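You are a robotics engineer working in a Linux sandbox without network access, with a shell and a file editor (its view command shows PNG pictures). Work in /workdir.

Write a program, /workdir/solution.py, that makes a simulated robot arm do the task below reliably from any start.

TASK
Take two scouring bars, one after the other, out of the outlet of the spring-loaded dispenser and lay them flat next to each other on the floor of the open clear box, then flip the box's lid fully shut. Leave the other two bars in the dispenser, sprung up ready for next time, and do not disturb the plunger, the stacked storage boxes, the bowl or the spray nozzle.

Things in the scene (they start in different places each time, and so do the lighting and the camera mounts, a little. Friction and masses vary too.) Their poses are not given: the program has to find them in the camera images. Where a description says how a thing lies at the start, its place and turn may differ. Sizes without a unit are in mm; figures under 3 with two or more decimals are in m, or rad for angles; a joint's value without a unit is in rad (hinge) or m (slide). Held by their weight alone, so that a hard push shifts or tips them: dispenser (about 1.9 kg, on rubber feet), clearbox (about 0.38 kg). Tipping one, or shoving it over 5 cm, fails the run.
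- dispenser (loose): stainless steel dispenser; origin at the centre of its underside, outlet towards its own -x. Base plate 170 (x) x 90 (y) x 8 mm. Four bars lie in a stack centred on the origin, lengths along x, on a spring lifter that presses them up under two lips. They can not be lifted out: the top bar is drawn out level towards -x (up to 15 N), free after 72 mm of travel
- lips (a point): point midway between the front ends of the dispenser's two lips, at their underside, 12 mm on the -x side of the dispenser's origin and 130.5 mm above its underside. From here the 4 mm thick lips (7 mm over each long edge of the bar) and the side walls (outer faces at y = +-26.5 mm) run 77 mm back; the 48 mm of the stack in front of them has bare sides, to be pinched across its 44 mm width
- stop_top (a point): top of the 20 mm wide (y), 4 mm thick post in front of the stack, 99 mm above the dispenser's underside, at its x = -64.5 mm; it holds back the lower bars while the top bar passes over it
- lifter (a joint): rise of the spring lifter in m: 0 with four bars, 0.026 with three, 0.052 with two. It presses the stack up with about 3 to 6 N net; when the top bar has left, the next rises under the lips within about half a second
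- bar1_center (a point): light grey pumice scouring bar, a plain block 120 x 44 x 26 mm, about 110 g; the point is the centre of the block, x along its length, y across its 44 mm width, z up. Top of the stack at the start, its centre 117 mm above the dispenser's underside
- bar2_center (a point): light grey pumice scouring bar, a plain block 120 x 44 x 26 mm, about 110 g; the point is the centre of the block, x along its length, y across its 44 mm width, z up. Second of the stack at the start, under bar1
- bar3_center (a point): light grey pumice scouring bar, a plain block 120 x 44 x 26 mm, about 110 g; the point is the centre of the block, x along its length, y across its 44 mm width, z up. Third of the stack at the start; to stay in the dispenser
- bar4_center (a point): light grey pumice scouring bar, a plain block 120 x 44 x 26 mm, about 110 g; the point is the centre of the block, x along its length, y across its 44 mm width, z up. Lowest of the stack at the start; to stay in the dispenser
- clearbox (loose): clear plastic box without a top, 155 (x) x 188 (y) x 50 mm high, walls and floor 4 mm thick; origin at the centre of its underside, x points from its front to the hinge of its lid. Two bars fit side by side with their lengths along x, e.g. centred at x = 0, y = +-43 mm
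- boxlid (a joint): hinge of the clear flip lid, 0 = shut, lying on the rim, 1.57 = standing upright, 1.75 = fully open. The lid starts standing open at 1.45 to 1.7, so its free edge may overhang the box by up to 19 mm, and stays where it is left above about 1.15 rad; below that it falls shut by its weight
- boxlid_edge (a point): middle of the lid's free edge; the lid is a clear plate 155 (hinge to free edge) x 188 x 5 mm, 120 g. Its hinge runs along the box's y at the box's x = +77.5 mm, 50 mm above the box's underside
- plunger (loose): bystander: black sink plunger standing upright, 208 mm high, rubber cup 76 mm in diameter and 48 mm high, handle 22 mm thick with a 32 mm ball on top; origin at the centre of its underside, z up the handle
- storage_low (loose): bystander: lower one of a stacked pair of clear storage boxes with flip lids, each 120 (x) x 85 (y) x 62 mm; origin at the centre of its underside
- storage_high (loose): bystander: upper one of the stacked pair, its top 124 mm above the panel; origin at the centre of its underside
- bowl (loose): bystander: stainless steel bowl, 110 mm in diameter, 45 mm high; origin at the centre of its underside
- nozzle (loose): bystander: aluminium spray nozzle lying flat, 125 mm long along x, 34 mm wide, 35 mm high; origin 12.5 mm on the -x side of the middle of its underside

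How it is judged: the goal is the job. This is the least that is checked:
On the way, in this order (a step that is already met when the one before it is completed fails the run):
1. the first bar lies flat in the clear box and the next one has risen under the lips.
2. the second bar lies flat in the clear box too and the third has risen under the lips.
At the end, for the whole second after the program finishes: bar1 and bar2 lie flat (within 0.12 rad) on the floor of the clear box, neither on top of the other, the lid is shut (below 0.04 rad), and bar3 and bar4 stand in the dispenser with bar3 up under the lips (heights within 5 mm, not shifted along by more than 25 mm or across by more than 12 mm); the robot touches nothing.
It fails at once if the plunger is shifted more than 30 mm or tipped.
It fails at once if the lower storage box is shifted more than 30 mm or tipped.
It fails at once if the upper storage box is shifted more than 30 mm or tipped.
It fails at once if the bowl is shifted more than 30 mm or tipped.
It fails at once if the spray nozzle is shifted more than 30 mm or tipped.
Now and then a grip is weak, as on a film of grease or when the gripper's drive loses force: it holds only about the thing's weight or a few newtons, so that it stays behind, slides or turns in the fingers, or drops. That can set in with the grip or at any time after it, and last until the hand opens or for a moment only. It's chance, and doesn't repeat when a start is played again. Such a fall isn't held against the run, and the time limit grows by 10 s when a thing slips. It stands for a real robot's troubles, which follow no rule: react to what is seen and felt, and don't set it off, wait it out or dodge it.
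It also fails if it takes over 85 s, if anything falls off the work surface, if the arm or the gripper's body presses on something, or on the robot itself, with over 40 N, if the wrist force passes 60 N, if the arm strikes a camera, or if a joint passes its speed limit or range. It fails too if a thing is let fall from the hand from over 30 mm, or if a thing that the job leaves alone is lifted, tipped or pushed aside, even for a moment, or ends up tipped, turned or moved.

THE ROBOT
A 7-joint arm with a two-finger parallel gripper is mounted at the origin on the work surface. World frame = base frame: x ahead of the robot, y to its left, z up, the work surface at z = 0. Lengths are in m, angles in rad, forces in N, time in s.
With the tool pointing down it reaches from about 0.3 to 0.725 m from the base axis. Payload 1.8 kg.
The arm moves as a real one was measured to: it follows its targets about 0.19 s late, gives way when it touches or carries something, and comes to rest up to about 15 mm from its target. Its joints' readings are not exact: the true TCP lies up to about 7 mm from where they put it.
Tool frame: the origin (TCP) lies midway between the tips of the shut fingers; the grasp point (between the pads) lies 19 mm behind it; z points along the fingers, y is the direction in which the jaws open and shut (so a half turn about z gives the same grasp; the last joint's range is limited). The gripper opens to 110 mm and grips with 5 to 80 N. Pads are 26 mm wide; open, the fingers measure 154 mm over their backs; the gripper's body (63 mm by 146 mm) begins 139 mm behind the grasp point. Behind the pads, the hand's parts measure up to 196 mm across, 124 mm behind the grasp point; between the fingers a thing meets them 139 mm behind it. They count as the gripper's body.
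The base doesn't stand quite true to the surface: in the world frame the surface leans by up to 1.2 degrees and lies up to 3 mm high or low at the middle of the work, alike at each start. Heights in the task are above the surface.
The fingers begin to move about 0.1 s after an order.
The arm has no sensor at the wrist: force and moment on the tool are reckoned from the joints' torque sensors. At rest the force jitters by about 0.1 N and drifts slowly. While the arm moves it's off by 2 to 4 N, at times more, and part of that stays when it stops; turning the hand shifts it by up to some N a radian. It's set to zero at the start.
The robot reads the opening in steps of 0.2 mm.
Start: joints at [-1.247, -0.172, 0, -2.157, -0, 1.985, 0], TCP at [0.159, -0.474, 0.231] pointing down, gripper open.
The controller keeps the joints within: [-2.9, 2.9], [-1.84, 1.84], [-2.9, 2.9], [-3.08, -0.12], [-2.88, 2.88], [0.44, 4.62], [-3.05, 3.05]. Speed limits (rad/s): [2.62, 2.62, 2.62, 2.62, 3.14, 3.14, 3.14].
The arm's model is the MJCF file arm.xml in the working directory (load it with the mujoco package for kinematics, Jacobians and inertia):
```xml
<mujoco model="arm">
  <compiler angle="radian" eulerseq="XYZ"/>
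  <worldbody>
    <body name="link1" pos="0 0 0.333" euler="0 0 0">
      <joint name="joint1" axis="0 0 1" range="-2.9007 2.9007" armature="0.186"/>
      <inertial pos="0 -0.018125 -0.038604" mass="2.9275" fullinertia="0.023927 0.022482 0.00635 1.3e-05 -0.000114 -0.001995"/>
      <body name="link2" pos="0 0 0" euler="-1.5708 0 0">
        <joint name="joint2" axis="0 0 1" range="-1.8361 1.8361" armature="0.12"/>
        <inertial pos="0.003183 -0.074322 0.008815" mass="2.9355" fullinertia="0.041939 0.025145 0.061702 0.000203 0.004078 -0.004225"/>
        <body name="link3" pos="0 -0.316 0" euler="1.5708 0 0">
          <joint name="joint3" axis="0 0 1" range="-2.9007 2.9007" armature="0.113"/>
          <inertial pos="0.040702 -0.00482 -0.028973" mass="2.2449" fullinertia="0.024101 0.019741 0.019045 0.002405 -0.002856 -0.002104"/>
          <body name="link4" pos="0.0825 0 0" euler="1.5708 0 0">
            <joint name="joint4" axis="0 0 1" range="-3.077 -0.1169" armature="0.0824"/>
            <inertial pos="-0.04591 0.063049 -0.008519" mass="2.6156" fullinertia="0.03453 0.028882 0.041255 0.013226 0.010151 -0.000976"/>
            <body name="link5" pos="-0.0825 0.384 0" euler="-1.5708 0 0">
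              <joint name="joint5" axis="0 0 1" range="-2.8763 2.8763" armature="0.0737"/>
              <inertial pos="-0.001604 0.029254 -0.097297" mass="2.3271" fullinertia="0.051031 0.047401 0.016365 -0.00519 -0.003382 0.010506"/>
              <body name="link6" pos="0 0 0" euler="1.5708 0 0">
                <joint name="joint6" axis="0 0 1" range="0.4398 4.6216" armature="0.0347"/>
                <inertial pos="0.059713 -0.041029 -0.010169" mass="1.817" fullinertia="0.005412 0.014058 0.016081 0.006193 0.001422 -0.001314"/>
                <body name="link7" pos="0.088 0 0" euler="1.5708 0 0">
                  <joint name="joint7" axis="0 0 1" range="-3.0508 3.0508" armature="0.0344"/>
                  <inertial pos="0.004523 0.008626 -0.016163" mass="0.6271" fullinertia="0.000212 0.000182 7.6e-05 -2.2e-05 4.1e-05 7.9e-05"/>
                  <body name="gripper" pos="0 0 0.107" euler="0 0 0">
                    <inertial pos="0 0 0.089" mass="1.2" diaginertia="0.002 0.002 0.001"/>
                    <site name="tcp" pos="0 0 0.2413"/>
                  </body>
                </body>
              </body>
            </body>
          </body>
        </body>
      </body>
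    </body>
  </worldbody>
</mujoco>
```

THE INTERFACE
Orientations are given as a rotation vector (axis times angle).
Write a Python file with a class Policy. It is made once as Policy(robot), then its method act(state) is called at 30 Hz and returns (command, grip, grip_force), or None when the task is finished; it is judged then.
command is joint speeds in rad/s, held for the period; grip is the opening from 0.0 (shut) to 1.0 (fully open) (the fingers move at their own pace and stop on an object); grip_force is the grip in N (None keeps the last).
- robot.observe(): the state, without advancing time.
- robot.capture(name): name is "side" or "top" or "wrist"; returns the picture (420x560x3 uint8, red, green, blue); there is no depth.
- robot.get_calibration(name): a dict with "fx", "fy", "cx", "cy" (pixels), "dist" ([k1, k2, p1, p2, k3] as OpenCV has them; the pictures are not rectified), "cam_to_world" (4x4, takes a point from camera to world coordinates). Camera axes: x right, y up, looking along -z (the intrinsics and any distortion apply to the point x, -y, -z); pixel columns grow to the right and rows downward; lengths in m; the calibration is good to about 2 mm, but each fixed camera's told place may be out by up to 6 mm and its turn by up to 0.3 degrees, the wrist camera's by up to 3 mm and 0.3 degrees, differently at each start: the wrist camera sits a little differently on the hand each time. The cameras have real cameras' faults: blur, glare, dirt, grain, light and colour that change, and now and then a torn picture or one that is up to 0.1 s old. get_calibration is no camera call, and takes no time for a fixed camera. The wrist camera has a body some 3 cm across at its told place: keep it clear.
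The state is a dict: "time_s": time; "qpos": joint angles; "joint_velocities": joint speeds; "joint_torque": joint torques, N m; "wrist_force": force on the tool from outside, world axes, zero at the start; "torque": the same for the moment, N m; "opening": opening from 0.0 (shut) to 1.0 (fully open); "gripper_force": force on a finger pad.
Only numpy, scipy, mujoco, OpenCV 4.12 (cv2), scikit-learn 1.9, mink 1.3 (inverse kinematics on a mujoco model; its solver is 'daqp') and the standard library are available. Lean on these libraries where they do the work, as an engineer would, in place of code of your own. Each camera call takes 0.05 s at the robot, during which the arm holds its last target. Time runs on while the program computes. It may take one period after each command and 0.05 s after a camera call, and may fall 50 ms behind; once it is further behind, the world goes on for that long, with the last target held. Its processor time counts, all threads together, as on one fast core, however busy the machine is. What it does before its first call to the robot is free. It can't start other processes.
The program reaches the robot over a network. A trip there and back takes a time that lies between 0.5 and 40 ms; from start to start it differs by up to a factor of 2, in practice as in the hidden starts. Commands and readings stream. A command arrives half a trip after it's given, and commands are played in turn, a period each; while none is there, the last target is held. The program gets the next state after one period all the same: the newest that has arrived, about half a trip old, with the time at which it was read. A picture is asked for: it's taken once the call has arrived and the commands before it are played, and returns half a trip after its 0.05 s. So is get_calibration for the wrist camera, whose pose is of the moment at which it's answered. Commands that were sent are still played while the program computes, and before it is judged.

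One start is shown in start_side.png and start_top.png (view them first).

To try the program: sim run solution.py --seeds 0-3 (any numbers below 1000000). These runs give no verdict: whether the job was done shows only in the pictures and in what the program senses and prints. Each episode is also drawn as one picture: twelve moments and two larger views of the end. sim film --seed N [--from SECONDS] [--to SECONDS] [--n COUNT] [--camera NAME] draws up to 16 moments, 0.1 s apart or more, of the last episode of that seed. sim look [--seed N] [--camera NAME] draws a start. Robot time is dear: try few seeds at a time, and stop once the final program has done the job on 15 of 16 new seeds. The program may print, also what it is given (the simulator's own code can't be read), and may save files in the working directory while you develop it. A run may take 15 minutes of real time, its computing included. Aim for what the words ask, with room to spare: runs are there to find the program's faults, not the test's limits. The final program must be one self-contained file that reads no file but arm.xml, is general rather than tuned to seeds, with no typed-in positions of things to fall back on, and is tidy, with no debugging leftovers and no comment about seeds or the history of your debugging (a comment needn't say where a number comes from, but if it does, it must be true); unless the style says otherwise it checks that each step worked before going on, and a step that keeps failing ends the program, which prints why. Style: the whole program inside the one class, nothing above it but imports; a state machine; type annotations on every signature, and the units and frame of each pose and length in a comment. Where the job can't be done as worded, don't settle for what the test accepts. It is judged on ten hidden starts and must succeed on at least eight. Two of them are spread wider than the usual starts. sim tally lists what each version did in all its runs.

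View /workdir/start_side.png

View /workdir/start_top.png

```bash
cd /workdir; ls -la; sim --help; nproc; python -V
```

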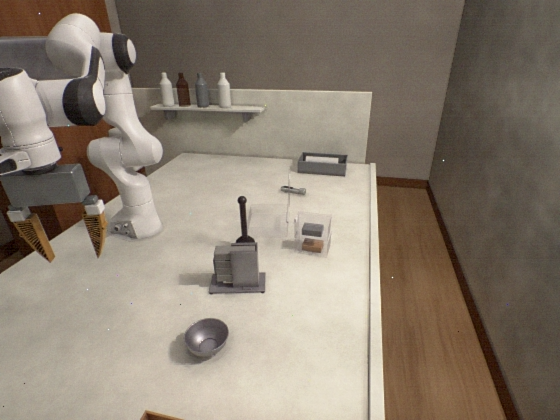

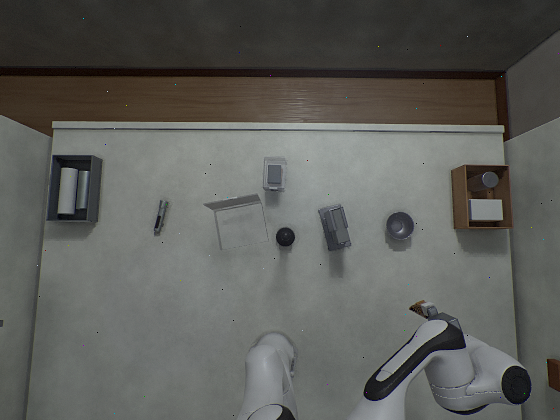

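```text
total 656
drwxr-xr-x  3 agent agent   4096 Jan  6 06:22 .
drwxr-xr-x 23 root  root    4096 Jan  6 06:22 ..
-rw-r--r--  1 agent agent   2519 Jan  1  1970 arm.xml
drwxr-xr-x  2 agent agent   4096 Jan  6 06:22 pics
-rw-r--r--  1 agent agent 334996 Jan  1  1970 start_side.png
-rw-r--r--  1 agent agent 318169 Jan  1  1970 start_top.png
usage: sim [-h] {run,look,film,tally} ...

positional arguments:
  {run,look,film,tally}

options:
  -h, --help            show this help message and exit
4
Python 3.13.15
```

```bash
cd /workdir; for c in run look film tally; do sim $c --help; done; ls pics; for s in 0 1 2 3 4 5; do sim look --seed $s --camera top; done; sim look --seed 0 --camera wrist; python -c "import matplotlib, PIL" ; pip list 2>/dev/null
```

```text
usage: sim run [-h] [--seeds SEEDS] [--film] program

positional arguments:
  program

options:
  -h, --help     show this help message and exit
  --seeds SEEDS
  --film
usage: sim look [-h] [--seed SEED] [--camera CAMERA]

options:
  -h, --help       show this help message and exit
  --seed SEED
  --camera CAMERA
usage: sim film [-h] [--seed SEED] [--from START] [--to STOP] [--n N]
                [--camera CAMERA]

options:
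  -h, --help       show this help message and exit
  --seed SEED
  --from START
  --to STOP
  --n N
  --camera CAMERA
usage: sim tally [-h] [program]

positional arguments:
  program

options:
  -h, --help  show this help message and exit
picture: /workdir/pics/look_1.png
picture: /workdir/pics/look_2.png
picture: /workdir/pics/look_3.png
picture: /workdir/pics/look_4.png
picture: /workdir/pics/look_5.png
picture: /workdir/pics/look_6.png
picture: /workdir/pics/look_7.png
Traceback (most recent call last):
  File "<string>", line 1, in <module>
    import matplotlib, PIL
ModuleNotFoundError: No module named 'matplotlib'
```

```bash
cd /workdir; python -c "
import cv2,numpy as np
im=[cv2.imread(f'pics/look_{i}.png') for i in range(1,8)]
print([i.shape for i in im])
c=[cv2.resize(i[110:330,110:450],None,fx=2.2,fy=2.2,interpolation=cv2.INTER_CUBIC) for i in im[:6]]
cv2.imwrite('m.png',np.vstack([np.hstack(c[i:i+2]) for i in (0,2,4)]))"
```

View /workdir/m.png

View /workdir/pics/look_7.png

```text
[(420, 560, 3), (420, 560, 3), (420, 560, 3), (420, 560, 3), (420, 560, 3), (420, 560, 3), (420, 560, 3)]
```

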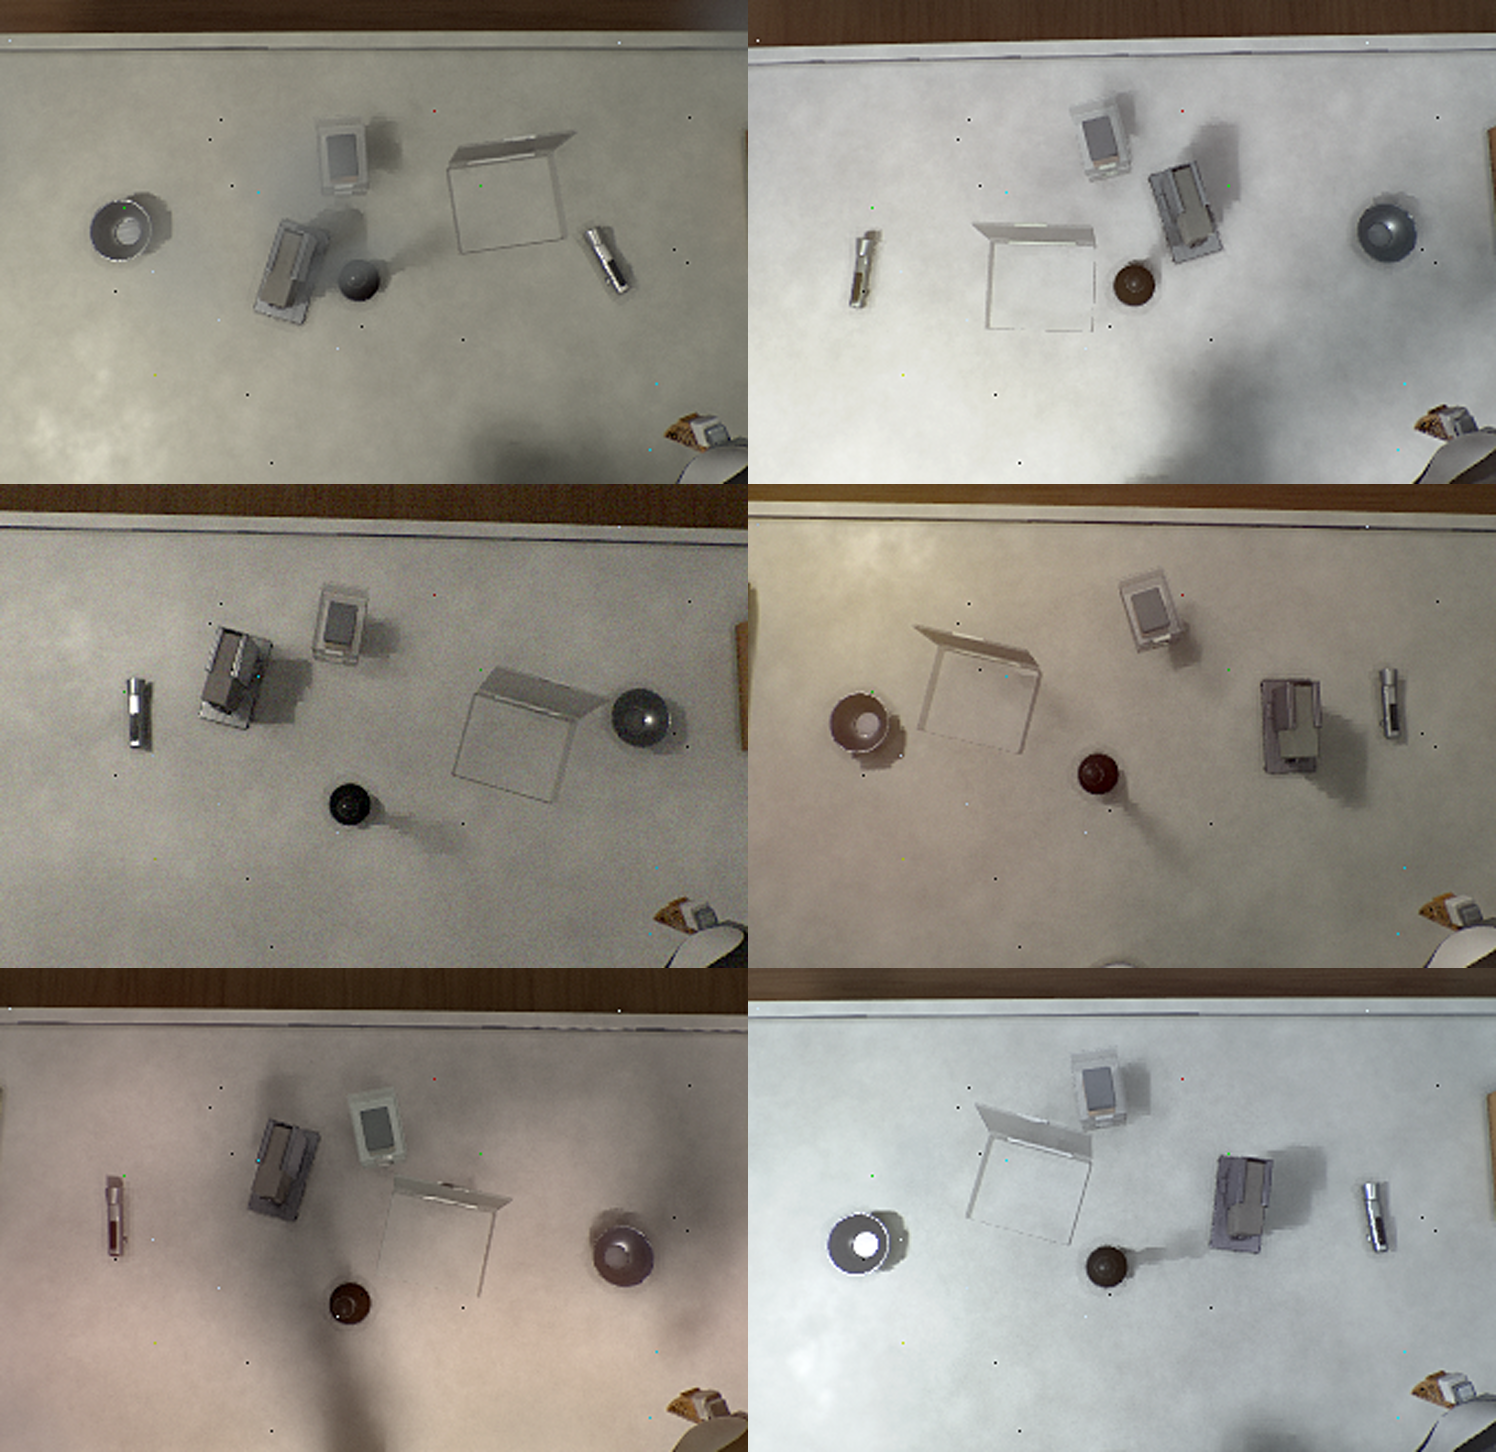

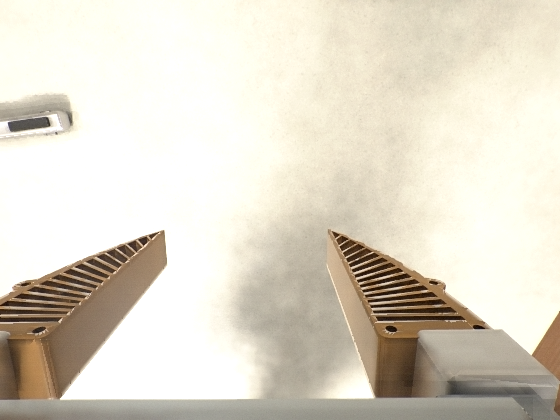

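```bash
cd /workdir; mkdir -p data dev; cat > dev/explore.py <<'E'
import numpy as np, mujoco, pickle, time, os
from scipy.spatial.transform import Rotation as Rot
class Policy:
    def __init__(s, robot):
        s.r=robot; s.m=mujoco.MjModel.from_xml_path('arm.xml'); s.d=mujoco.MjData(s.m)
        s.g=None; s.log=[]; s.pics=[]
    def fk(s,q):
        s.d.qpos[:]=q; mujoco.mj_kinematics(s.m,s.d); mujoco.mj_comPos(s.m,s.d)
        return s.d.site_xpos[0].copy(), s.d.site_xmat[0].reshape(3,3).copy()
    def ik(s,p,R,q):
        q=q.copy()
        for i in range(100):
            pp,RR=s.fk(q); J=np.zeros((6,7)); mujoco.mj_jacSite(s.m,s.d,J[:3],J[3:],0)
            e=np.r_[p-pp,Rot.from_matrix(R@RR.T).as_rotvec()]
            Ji=J.T@np.linalg.inv(J@J.T+1e-4*np.eye(6)); n=np.zeros(7); n[2]=-q[2]
            q+=0.4*(Ji@e+(np.eye(7)-Ji@J)@n)
        return q
    def snap(s,n):
        im=s.r.capture(n); c=s.r.get_calibration(n); st=s.r.observe()
        s.pics.append(dict(n=n,im=im,c=c,st=st)); 
    def run(s):
        q=np.array(s.st['qpos'])
        for n in ('top','side','wrist'): s.snap(n); print(n,s.pics[-1]['c'])
        p,R=s.fk(q); T=np.eye(4);T[:3,:3]=R;T[:3,3]=p
        print(T, np.linalg.inv(T)@np.array(s.pics[-1]['c']['cam_to_world']))
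        R0=np.diag([1.,-1,-1])
        for p in ([.25,-.42,.33],[.42,-.2,.3],[.42,0,.3],[.42,.2,.3]):
            yaw=0 if p[0]>.3 else -.5
            q1=s.ik(np.array(p),Rot.from_euler('z',yaw).as_matrix()@R0,q); n=45
            for i in range(n):
                f=lambda u:u**3*(10-15*u+6*u*u)
                yield (q1-q)*(f((i+1)/n)-f(i/n))*30,1.,20
            q=q1
            for i in range(20): yield np.zeros(7),1.,20
            s.snap('wrist'); print(q1.round(3),s.fk(s.st['qpos'])[0]-p)
        pickle.dump((s.pics,s.log),open(f'data/ex_{time.time():.2f}.pkl','wb'))
    def act(s,st):
        s.st=st; s.log.append(st)
        if s.g is None: s.g=s.run()
        return next(s.g,None)
E
time sim run dev/explore.py --seeds 0-1; ls data pics
```

```text
seed 0: ran (10.69 s)
  peaks (forces smoothed over 0.04 s; joint_speed as a share of its limit): {'wrist_N': 1.43, 'joint_speed': 0.28}
  printed:
    top {'fx': 320.4075, 'fy': 320.45125, 'cx': 281.24125000000004, 'cy': 205.66750000000002, 'dist': array([-0.03299,  0.0374 ,  0.00034, -0.00014, -0.01302]), 'cam_to_world': array([[-0.00739216,  0.98978452, -0.14237966,  0.39361833],
           [-0.99994351, -0.00622912,  0.00861252, -0.01877477],
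           [ 0.00763764,  0.14243528,  0.98977465,  1.26913143],
           [ 0.        ,  0.        ,  0.        ,  1.        ]])}
    side {'fx': 341.34625, 'fy': 340.92625, 'cx': 278.51125, 'cy': 211.2325, 'dist': array([-5.351e-02,  6.217e-02,  3.000e-05,  8.800e-04, -2.040e-02]), 'cam_to_world': array([[ 0.96934941, -0.13326547,  0.20640261,  0.79247601],
           [ 0.24481909,  0.4534187 , -0.85701522, -1.00176543],
           [ 0.02062374,  0.8812785 ,  0.47214708,  0.67804096],
           [ 0.        ,  0.        ,  0.        ,  1.        ]])}
    wrist {'fx': 341.18, 'fy': 340.7075, 'cx': 278.8, 'cy': 209.32500000000002, 'dist': array([-0.05417,  0.0625 ,  0.00023,  0.00026, -0.02093]), 'cam_to_world': array([[-9.48228607e-01,  3.08510198e-01,  7.53920848e-02,
             1.61648018e-01],
           [-3.17588578e-01, -9.21168028e-01, -2.24915450e-01,
            -5.55247682e-01],
           [ 6.00679997e-05, -2.37214929e-01,  9.71457191e-01,
             4.50008450e-01],
           [ 0.00000000e+00,  0.00000000e+00,  0.00000000e+00,
             1.00000000e+00]])}
    [[ 3.18203458e-01 -9.48021994e-01 -9.26823926e-04  1.59075504e-01]
     [-9.48018017e-01 -3.18204808e-01  2.74600618e-03 -4.73887734e-01]
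     [-2.89819408e-03  4.85711771e-06 -9.99995800e-01  2.29608467e-01]
     [ 0.00000000e+00  0.00000000e+00  0.00000000e+00  1.00000000e+00]] [[-6.50101814e-04  9.72140393e-01  2.34398450e-01  7.73105181e-02]
     [ 9.99999787e-01  6.44490134e-04  1.00541551e-04  2.34513975e-02]
     [-5.33269857e-05  2.34398465e-01 -9.72140605e-01 -2.20624857e-01]
     [ 0.00000000e+00  0.00000000e+00  0.00000000e+00  1.00000000e+00]]
    [-1.034 -0.229  0.    -1.964 -0.     1.734 -0.534] [ 0.00245624 -0.00311542 -0.00529489]
    [-0.444 -0.303  0.    -2.113 -0.     1.81  -0.444] [ 0.00085622 -0.00100873 -0.00118168]
    [-0.    -0.442  0.    -2.239 -0.     1.797 -0.   ] [ 0.00348161 -0.00146573 -0.00129101]
    [ 0.444 -0.303  0.    -2.113 -0.     1.81   0.444] [-0.00523802 -0.00404053 -0.00329666]
seed 1: ran (10.65 s)
  peaks (forces smoothed over 0.04 s; joint_speed as a share of its limit): {'wrist_N': 1.44, 'joint_speed': 0.28}
  printed:
    top {'fx': 320.4075, 'fy': 320.45125, 'cx': 281.24125000000004, 'cy': 205.66750000000002, 'dist': array([-0.03299,  0.0374 ,  0.00034, -0.00014, -0.01302]), 'cam_to_world': array([[-0.01999599,  0.98827337, -0.15138004,  0.37583944],
           [-0.99979802, -0.0194592 ,  0.0050267 , -0.00808037],
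           [ 0.00202201,  0.15144998,  0.98846286,  1.28989868],
           [ 0.        ,  0.        ,  0.        ,  1.        ]])}
    side {'fx': 341.34625, 'fy': 340.92625, 'cx': 278.51125, 'cy': 211.2325, 'dist': array([-5.351e-02,  6.217e-02,  3.000e-05,  8.800e-04, -2.040e-02]), 'cam_to_world': array([[ 0.97352604, -0.09925846,  0.20589999,  0.79185517],
           [ 0.22818463,  0.47472573, -0.85003956, -0.98735277],
           [-0.01337241,  0.87451886,  0.48480711,  0.6923687 ],
           [ 0.        ,  0.        ,  0.        ,  1.        ]])}
    wrist {'fx': 341.18, 'fy': 340.7075, 'cx': 278.8, 'cy': 209.32500000000002, 'dist': array([-0.05417,  0.0625 ,  0.00023,  0.00026, -0.02093]), 'cam_to_world': array([[-9.48228552e-01,  3.08510369e-01,  7.53920837e-02,
             1.61650095e-01],
           [-3.17588744e-01, -9.21168005e-01, -2.24915308e-01,
            -5.55247190e-01],
           [ 6.00706030e-05, -2.37214794e-01,  9.71457224e-01,
             4.50007238e-01],
           [ 0.00000000e+00,  0.00000000e+00,  0.00000000e+00,
             1.00000000e+00]])}
    [[ 3.18223346e-01 -9.48015328e-01 -9.16949418e-04  1.59076188e-01]
     [-9.48011372e-01 -3.18224667e-01  2.73842638e-03 -4.73893453e-01]
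     [-2.88786610e-03 -2.15272897e-06 -9.99995830e-01  2.29598644e-01]
     [ 0.00000000e+00  0.00000000e+00  0.00000000e+00  1.00000000e+00]] [[-6.70894657e-04  9.72137991e-01  2.34408353e-01  7.73068341e-02]
     [ 9.99999773e-01  6.66333908e-04  9.86568839e-05  2.34481883e-02]
     [-6.02861290e-05  2.34408366e-01 -9.72138218e-01 -2.20632816e-01]
     [ 0.00000000e+00  0.00000000e+00  0.00000000e+00  1.00000000e+00]]
    [-1.034 -0.229  0.    -1.964 -0.     1.734 -0.534] [ 0.00243054 -0.00311788 -0.00529431]
    [-0.444 -0.303  0.    -2.113 -0.     1.81  -0.444] [ 0.00084414 -0.00100192 -0.00117501]
    [-0.    -0.442  0.    -2.239 -0.     1.797 -0.   ] [ 0.00348244 -0.00147031 -0.00127705]
    [ 0.444 -0.303  0.    -2.113 -0.     1.81   0.444] [-0.00525858 -0.00403538 -0.00329791]
seed 0 drawn, picture: /workdir/pics/film_2_0.png
seed 1 drawn, picture: /workdir/pics/film_2_1.png
2 run
data:
ex_1799216660.45.pkl
ex_1799216660.78.pkl

pics:
film_2_0.png
film_2_1.png
look_1.png
look_2.png
look_3.png
look_4.png
look_5.png
look_6.png
look_7.png

real	0m34.685s
user	0m0.077s
sys	0m0.013s
```

```bash
cd /workdir; python -c "
import cv2,numpy as np,pickle,glob
for k,f in enumerate(sorted(glob.glob('data/ex*'))):
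  P,L=pickle.load(open(f,'rb'))
  c=[P[i]['im'][...,::-1] for i in (0,1,3,4,5,6)]
  cv2.imwrite(f'm{k}.png',np.vstack([np.hstack(c[i:i+3]) for i in (0,3)]))
print(L[50])"
```

View /workdir/m0.png

View /workdir/m1.png

View /workdir/pics/film_2_0.png

```text
{'time_s': 1.9083, 'qpos': array([-1.04136598e+00, -2.27867481e-01,  8.75603091e-03, -1.97787466e+00,
        5.25807540e-06,  1.76024972e+00, -5.09188152e-01]), 'joint_velocities': array([-0.00268482, -0.00246498, -0.00448029,  0.00062759, -0.00148947,
       -0.00842754, -0.05998813]), 'joint_torque': array([ -1.61385898, -26.72875033,  -2.82409318,  26.91543527,
         0.47411053,   2.23563615,  -0.09619433]), 'wrist_force': array([1.94440321, 2.88461233, 0.27720659]), 'torque': array([ 0.11373786, -0.0085564 ,  0.28720381]), 'gripper_force': 0.0, 'opening': 0.9995022624434389}
```

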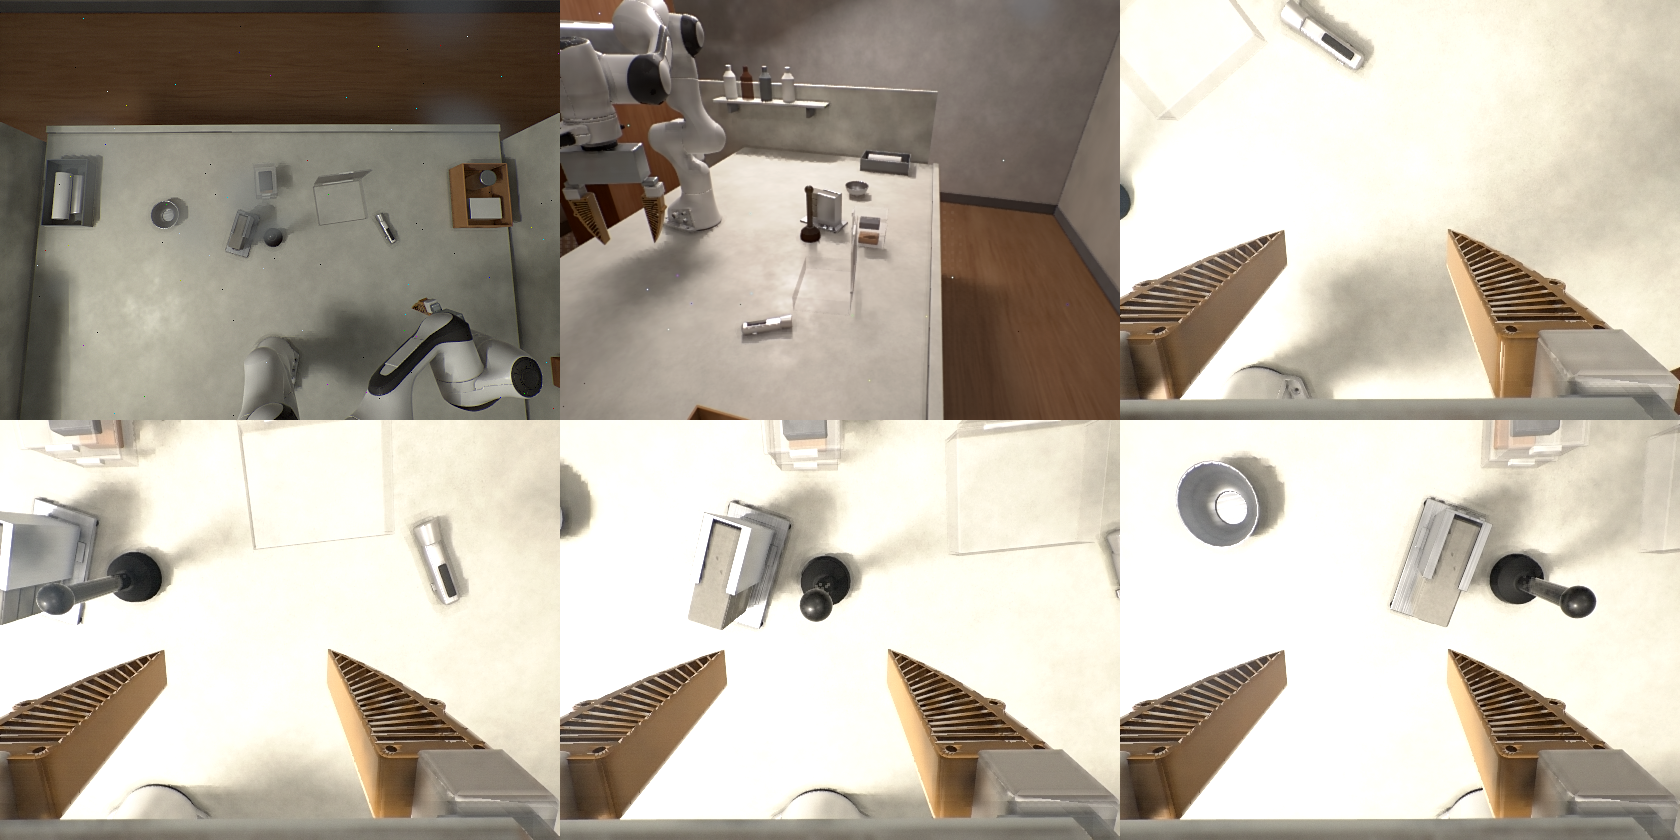

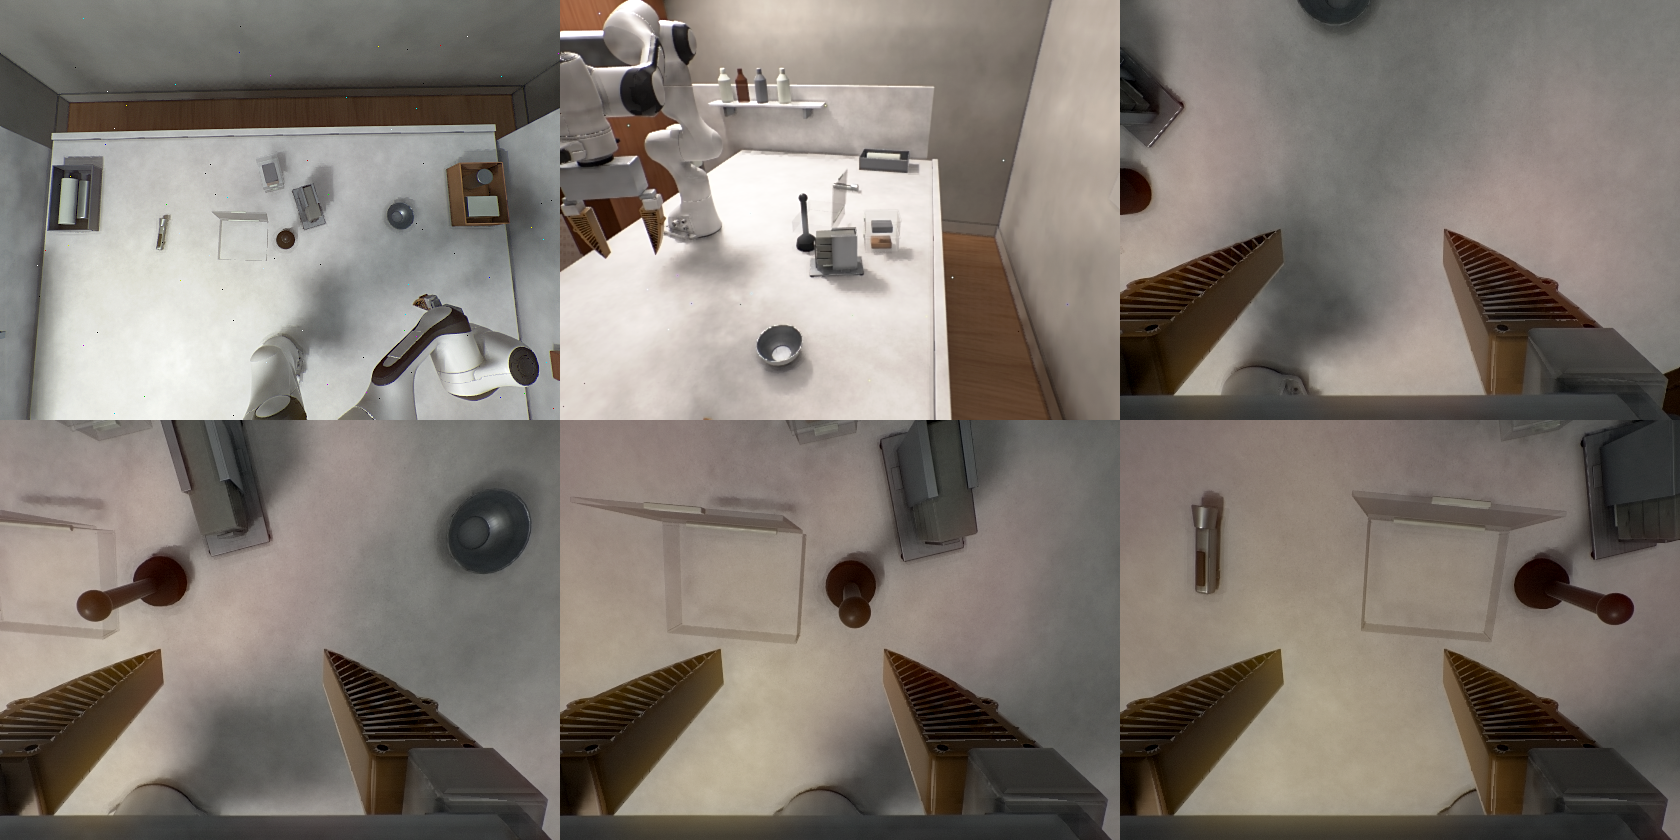

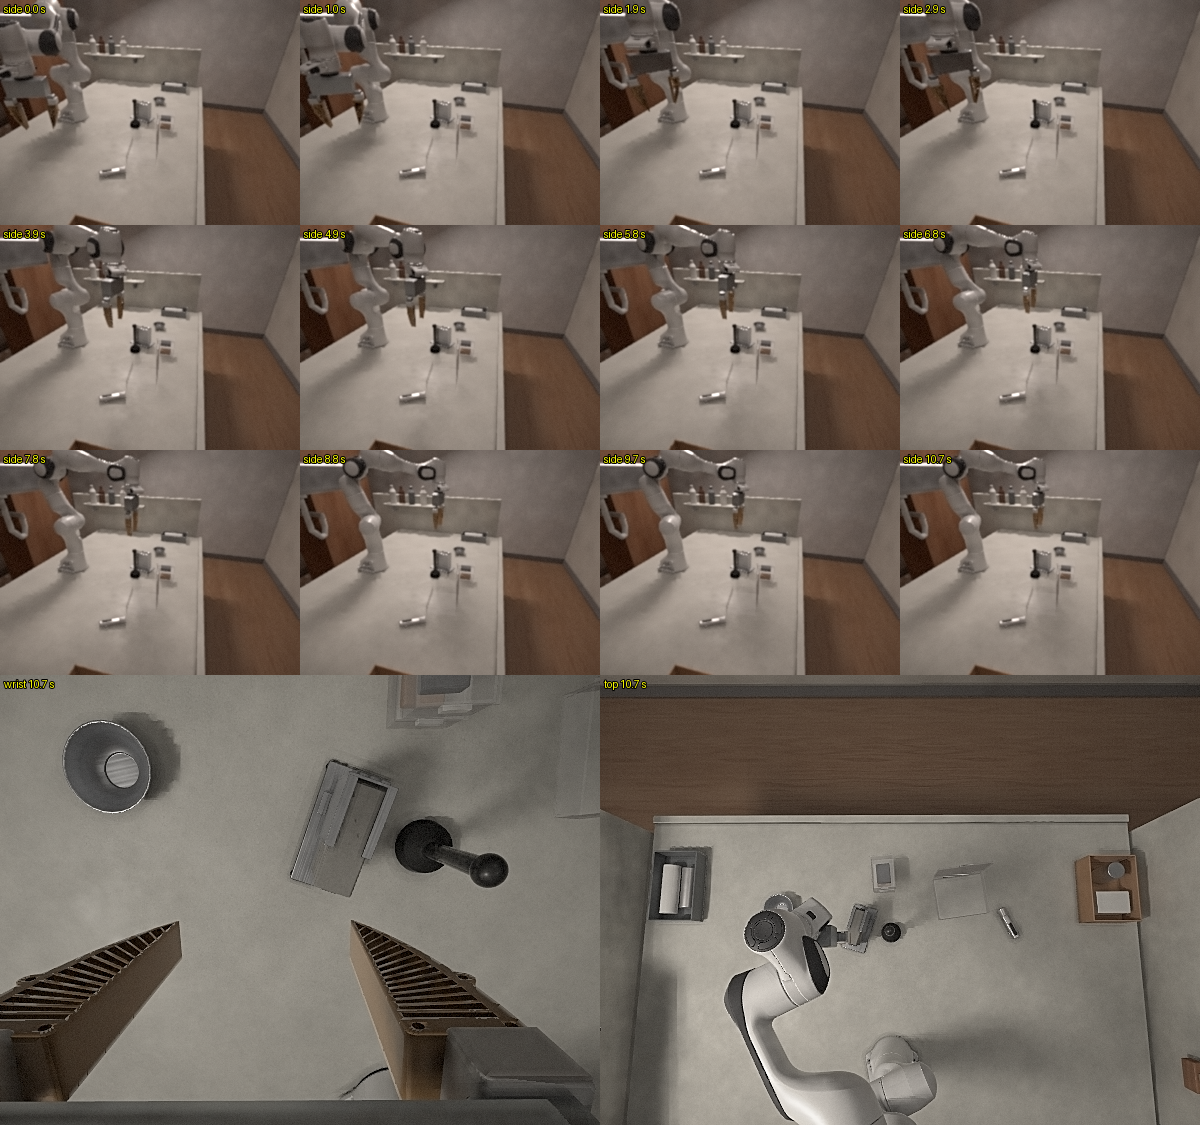

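```bash
cd /workdir; python -c "
import cv2,numpy as np,pickle,glob
F=[pickle.load(open(f,'rb'))[0] for f in sorted(glob.glob('data/ex*'))]
def cr(k,i,x,y,w,s=500,g=1):
  im=F[k][i]['im'][y:y+w,x:x+w,::-1].astype(float); lo,hi=np.percentile(im,[.5,99.5]); im=np.clip((im-lo)/(hi-lo),0,1)**g*255
  return cv2.resize(im.astype(np.uint8),(s,s),interpolation=cv2.INTER_CUBIC)
c=[cr(0,5,100,65,160,g=2),cr(0,6,240,65,160,g=2),cr(1,5,290,0,160),cr(1,1,230,205,100),cr(0,1,220,160,100),cr(1,6,400,0,160),cr(1,6,215,40,240),cr(0,4,200,0,220,g=5),cr(1,5,0,30,270)]
cv2.imwrite('m.png',np.vstack([np.hstack(c[i:i+3]) for i in (0,3,6)]))
import mujoco
m=mujoco.MjModel.from_xml_path('arm.xml');d=mujoco.MjData(m)
for p in F[0][2:]:
  d.qpos[:]=p['st']['qpos'];mujoco.mj_kinematics(m,d);T=np.eye(4);T[:3,:3]=d.site_xmat[0].reshape(3,3);T[:3,3]=d.site_xpos[0];print((np.linalg.inv(T)@p['c']['cam_to_world'])[:3].round(4))
"
```

View /workdir/m.png

```text
[[-6.000e-04  9.721e-01  2.344e-01  7.730e-02]
 [ 1.000e+00  6.000e-04  1.000e-04  2.340e-02]
 [-0.000e+00  2.344e-01 -9.721e-01 -2.206e-01]]
[[-7.000e-04  9.721e-01  2.344e-01  7.730e-02]
 [ 1.000e+00  7.000e-04  1.000e-04  2.350e-02]
 [-0.000e+00  2.344e-01 -9.721e-01 -2.206e-01]]
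[[-7.000e-04  9.721e-01  2.344e-01  7.730e-02]
 [ 1.000e+00  7.000e-04  1.000e-04  2.350e-02]
 [-0.000e+00  2.344e-01 -9.721e-01 -2.206e-01]]
[[-7.000e-04  9.721e-01  2.344e-01  7.730e-02]
 [ 1.000e+00  7.000e-04  1.000e-04  2.350e-02]
 [-1.000e-04  2.344e-01 -9.721e-01 -2.206e-01]]
[[-6.000e-04  9.721e-01  2.344e-01  7.730e-02]
 [ 1.000e+00  6.000e-04  1.000e-04  2.340e-02]
 [-0.000e+00  2.344e-01 -9.721e-01 -2.206e-01]]
```

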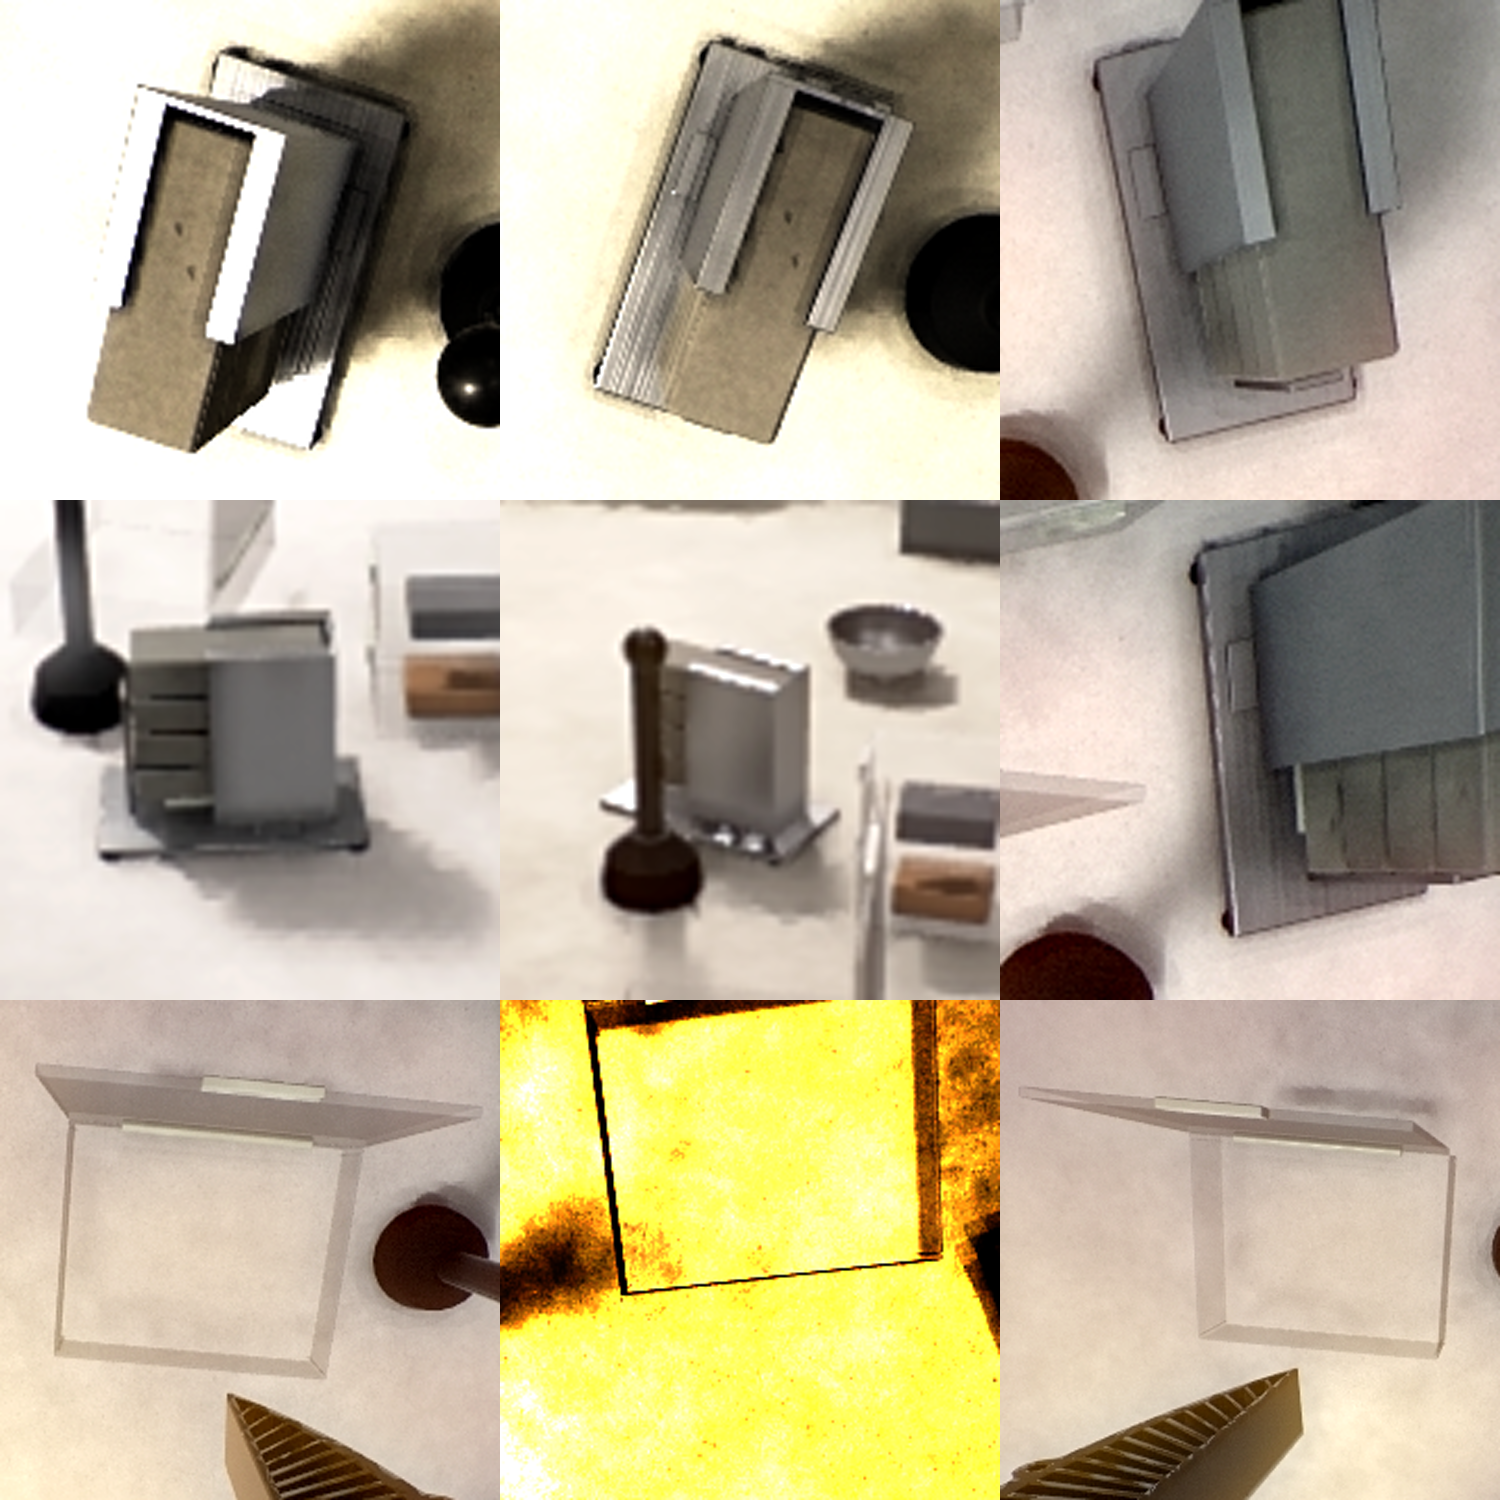

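```bash
cd /workdir; cat > dev/still.py <<'E'
import numpy as np, pickle, time
class Policy:
    def __init__(s, robot): s.r=robot
    def act(s,st):
        P=[dict(n=n,im=s.r.capture(n),c=s.r.get_calibration(n)) for n in ('top','top','top','side','side')]
        f=f'data/st_{time.time():.3f}.pkl'; pickle.dump(P,open(f,'wb')); print(f)
E
time sim run dev/still.py --seeds 0-11 | grep -E "^seed.*ran|data/" | paste - - | tee st.txt
awk '{gsub(":","",$2); system("mv " $NF " data/still" $2 ".pkl")}' st.txt
python -c "
import cv2,numpy as np,pickle
c=[cv2.resize(pickle.load(open(f'data/still{i}.pkl','rb'))[0]['im'][110:310,110:450,::-1],None,fx=1.6,fy=1.6,interpolation=cv2.INTER_CUBIC) for i in range(12)]
cv2.imwrite('m.png',np.vstack([np.hstack(c[i:i+3]) for i in (0,3,6,9)]))"
```

View /workdir/m.png

```text
seed 0: ran (1.71 s)	    data/st_1799216800.216.pkl
seed 1: ran (1.67 s)	    data/st_1799216800.503.pkl
seed 2: ran (1.67 s)	    data/st_1799216801.217.pkl
seed 3: ran (1.68 s)	    data/st_1799216801.395.pkl
seed 4: ran (1.71 s)	    data/st_1799216812.376.pkl
seed 5: ran (1.63 s)	    data/st_1799216812.228.pkl
seed 6: ran (1.67 s)	    data/st_1799216816.218.pkl
seed 7: ran (1.7 s)	    data/st_1799216816.833.pkl
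seed 8: ran (1.67 s)	    data/st_1799216825.768.pkl
seed 9: ran (1.71 s)	    data/st_1799216826.594.pkl
seed 10: ran (1.65 s)	    data/st_1799216829.927.pkl
seed 11: ran (1.65 s)	    data/st_1799216830.655.pkl

real	0m42.542s
user	0m0.080s
sys	0m0.029s
```

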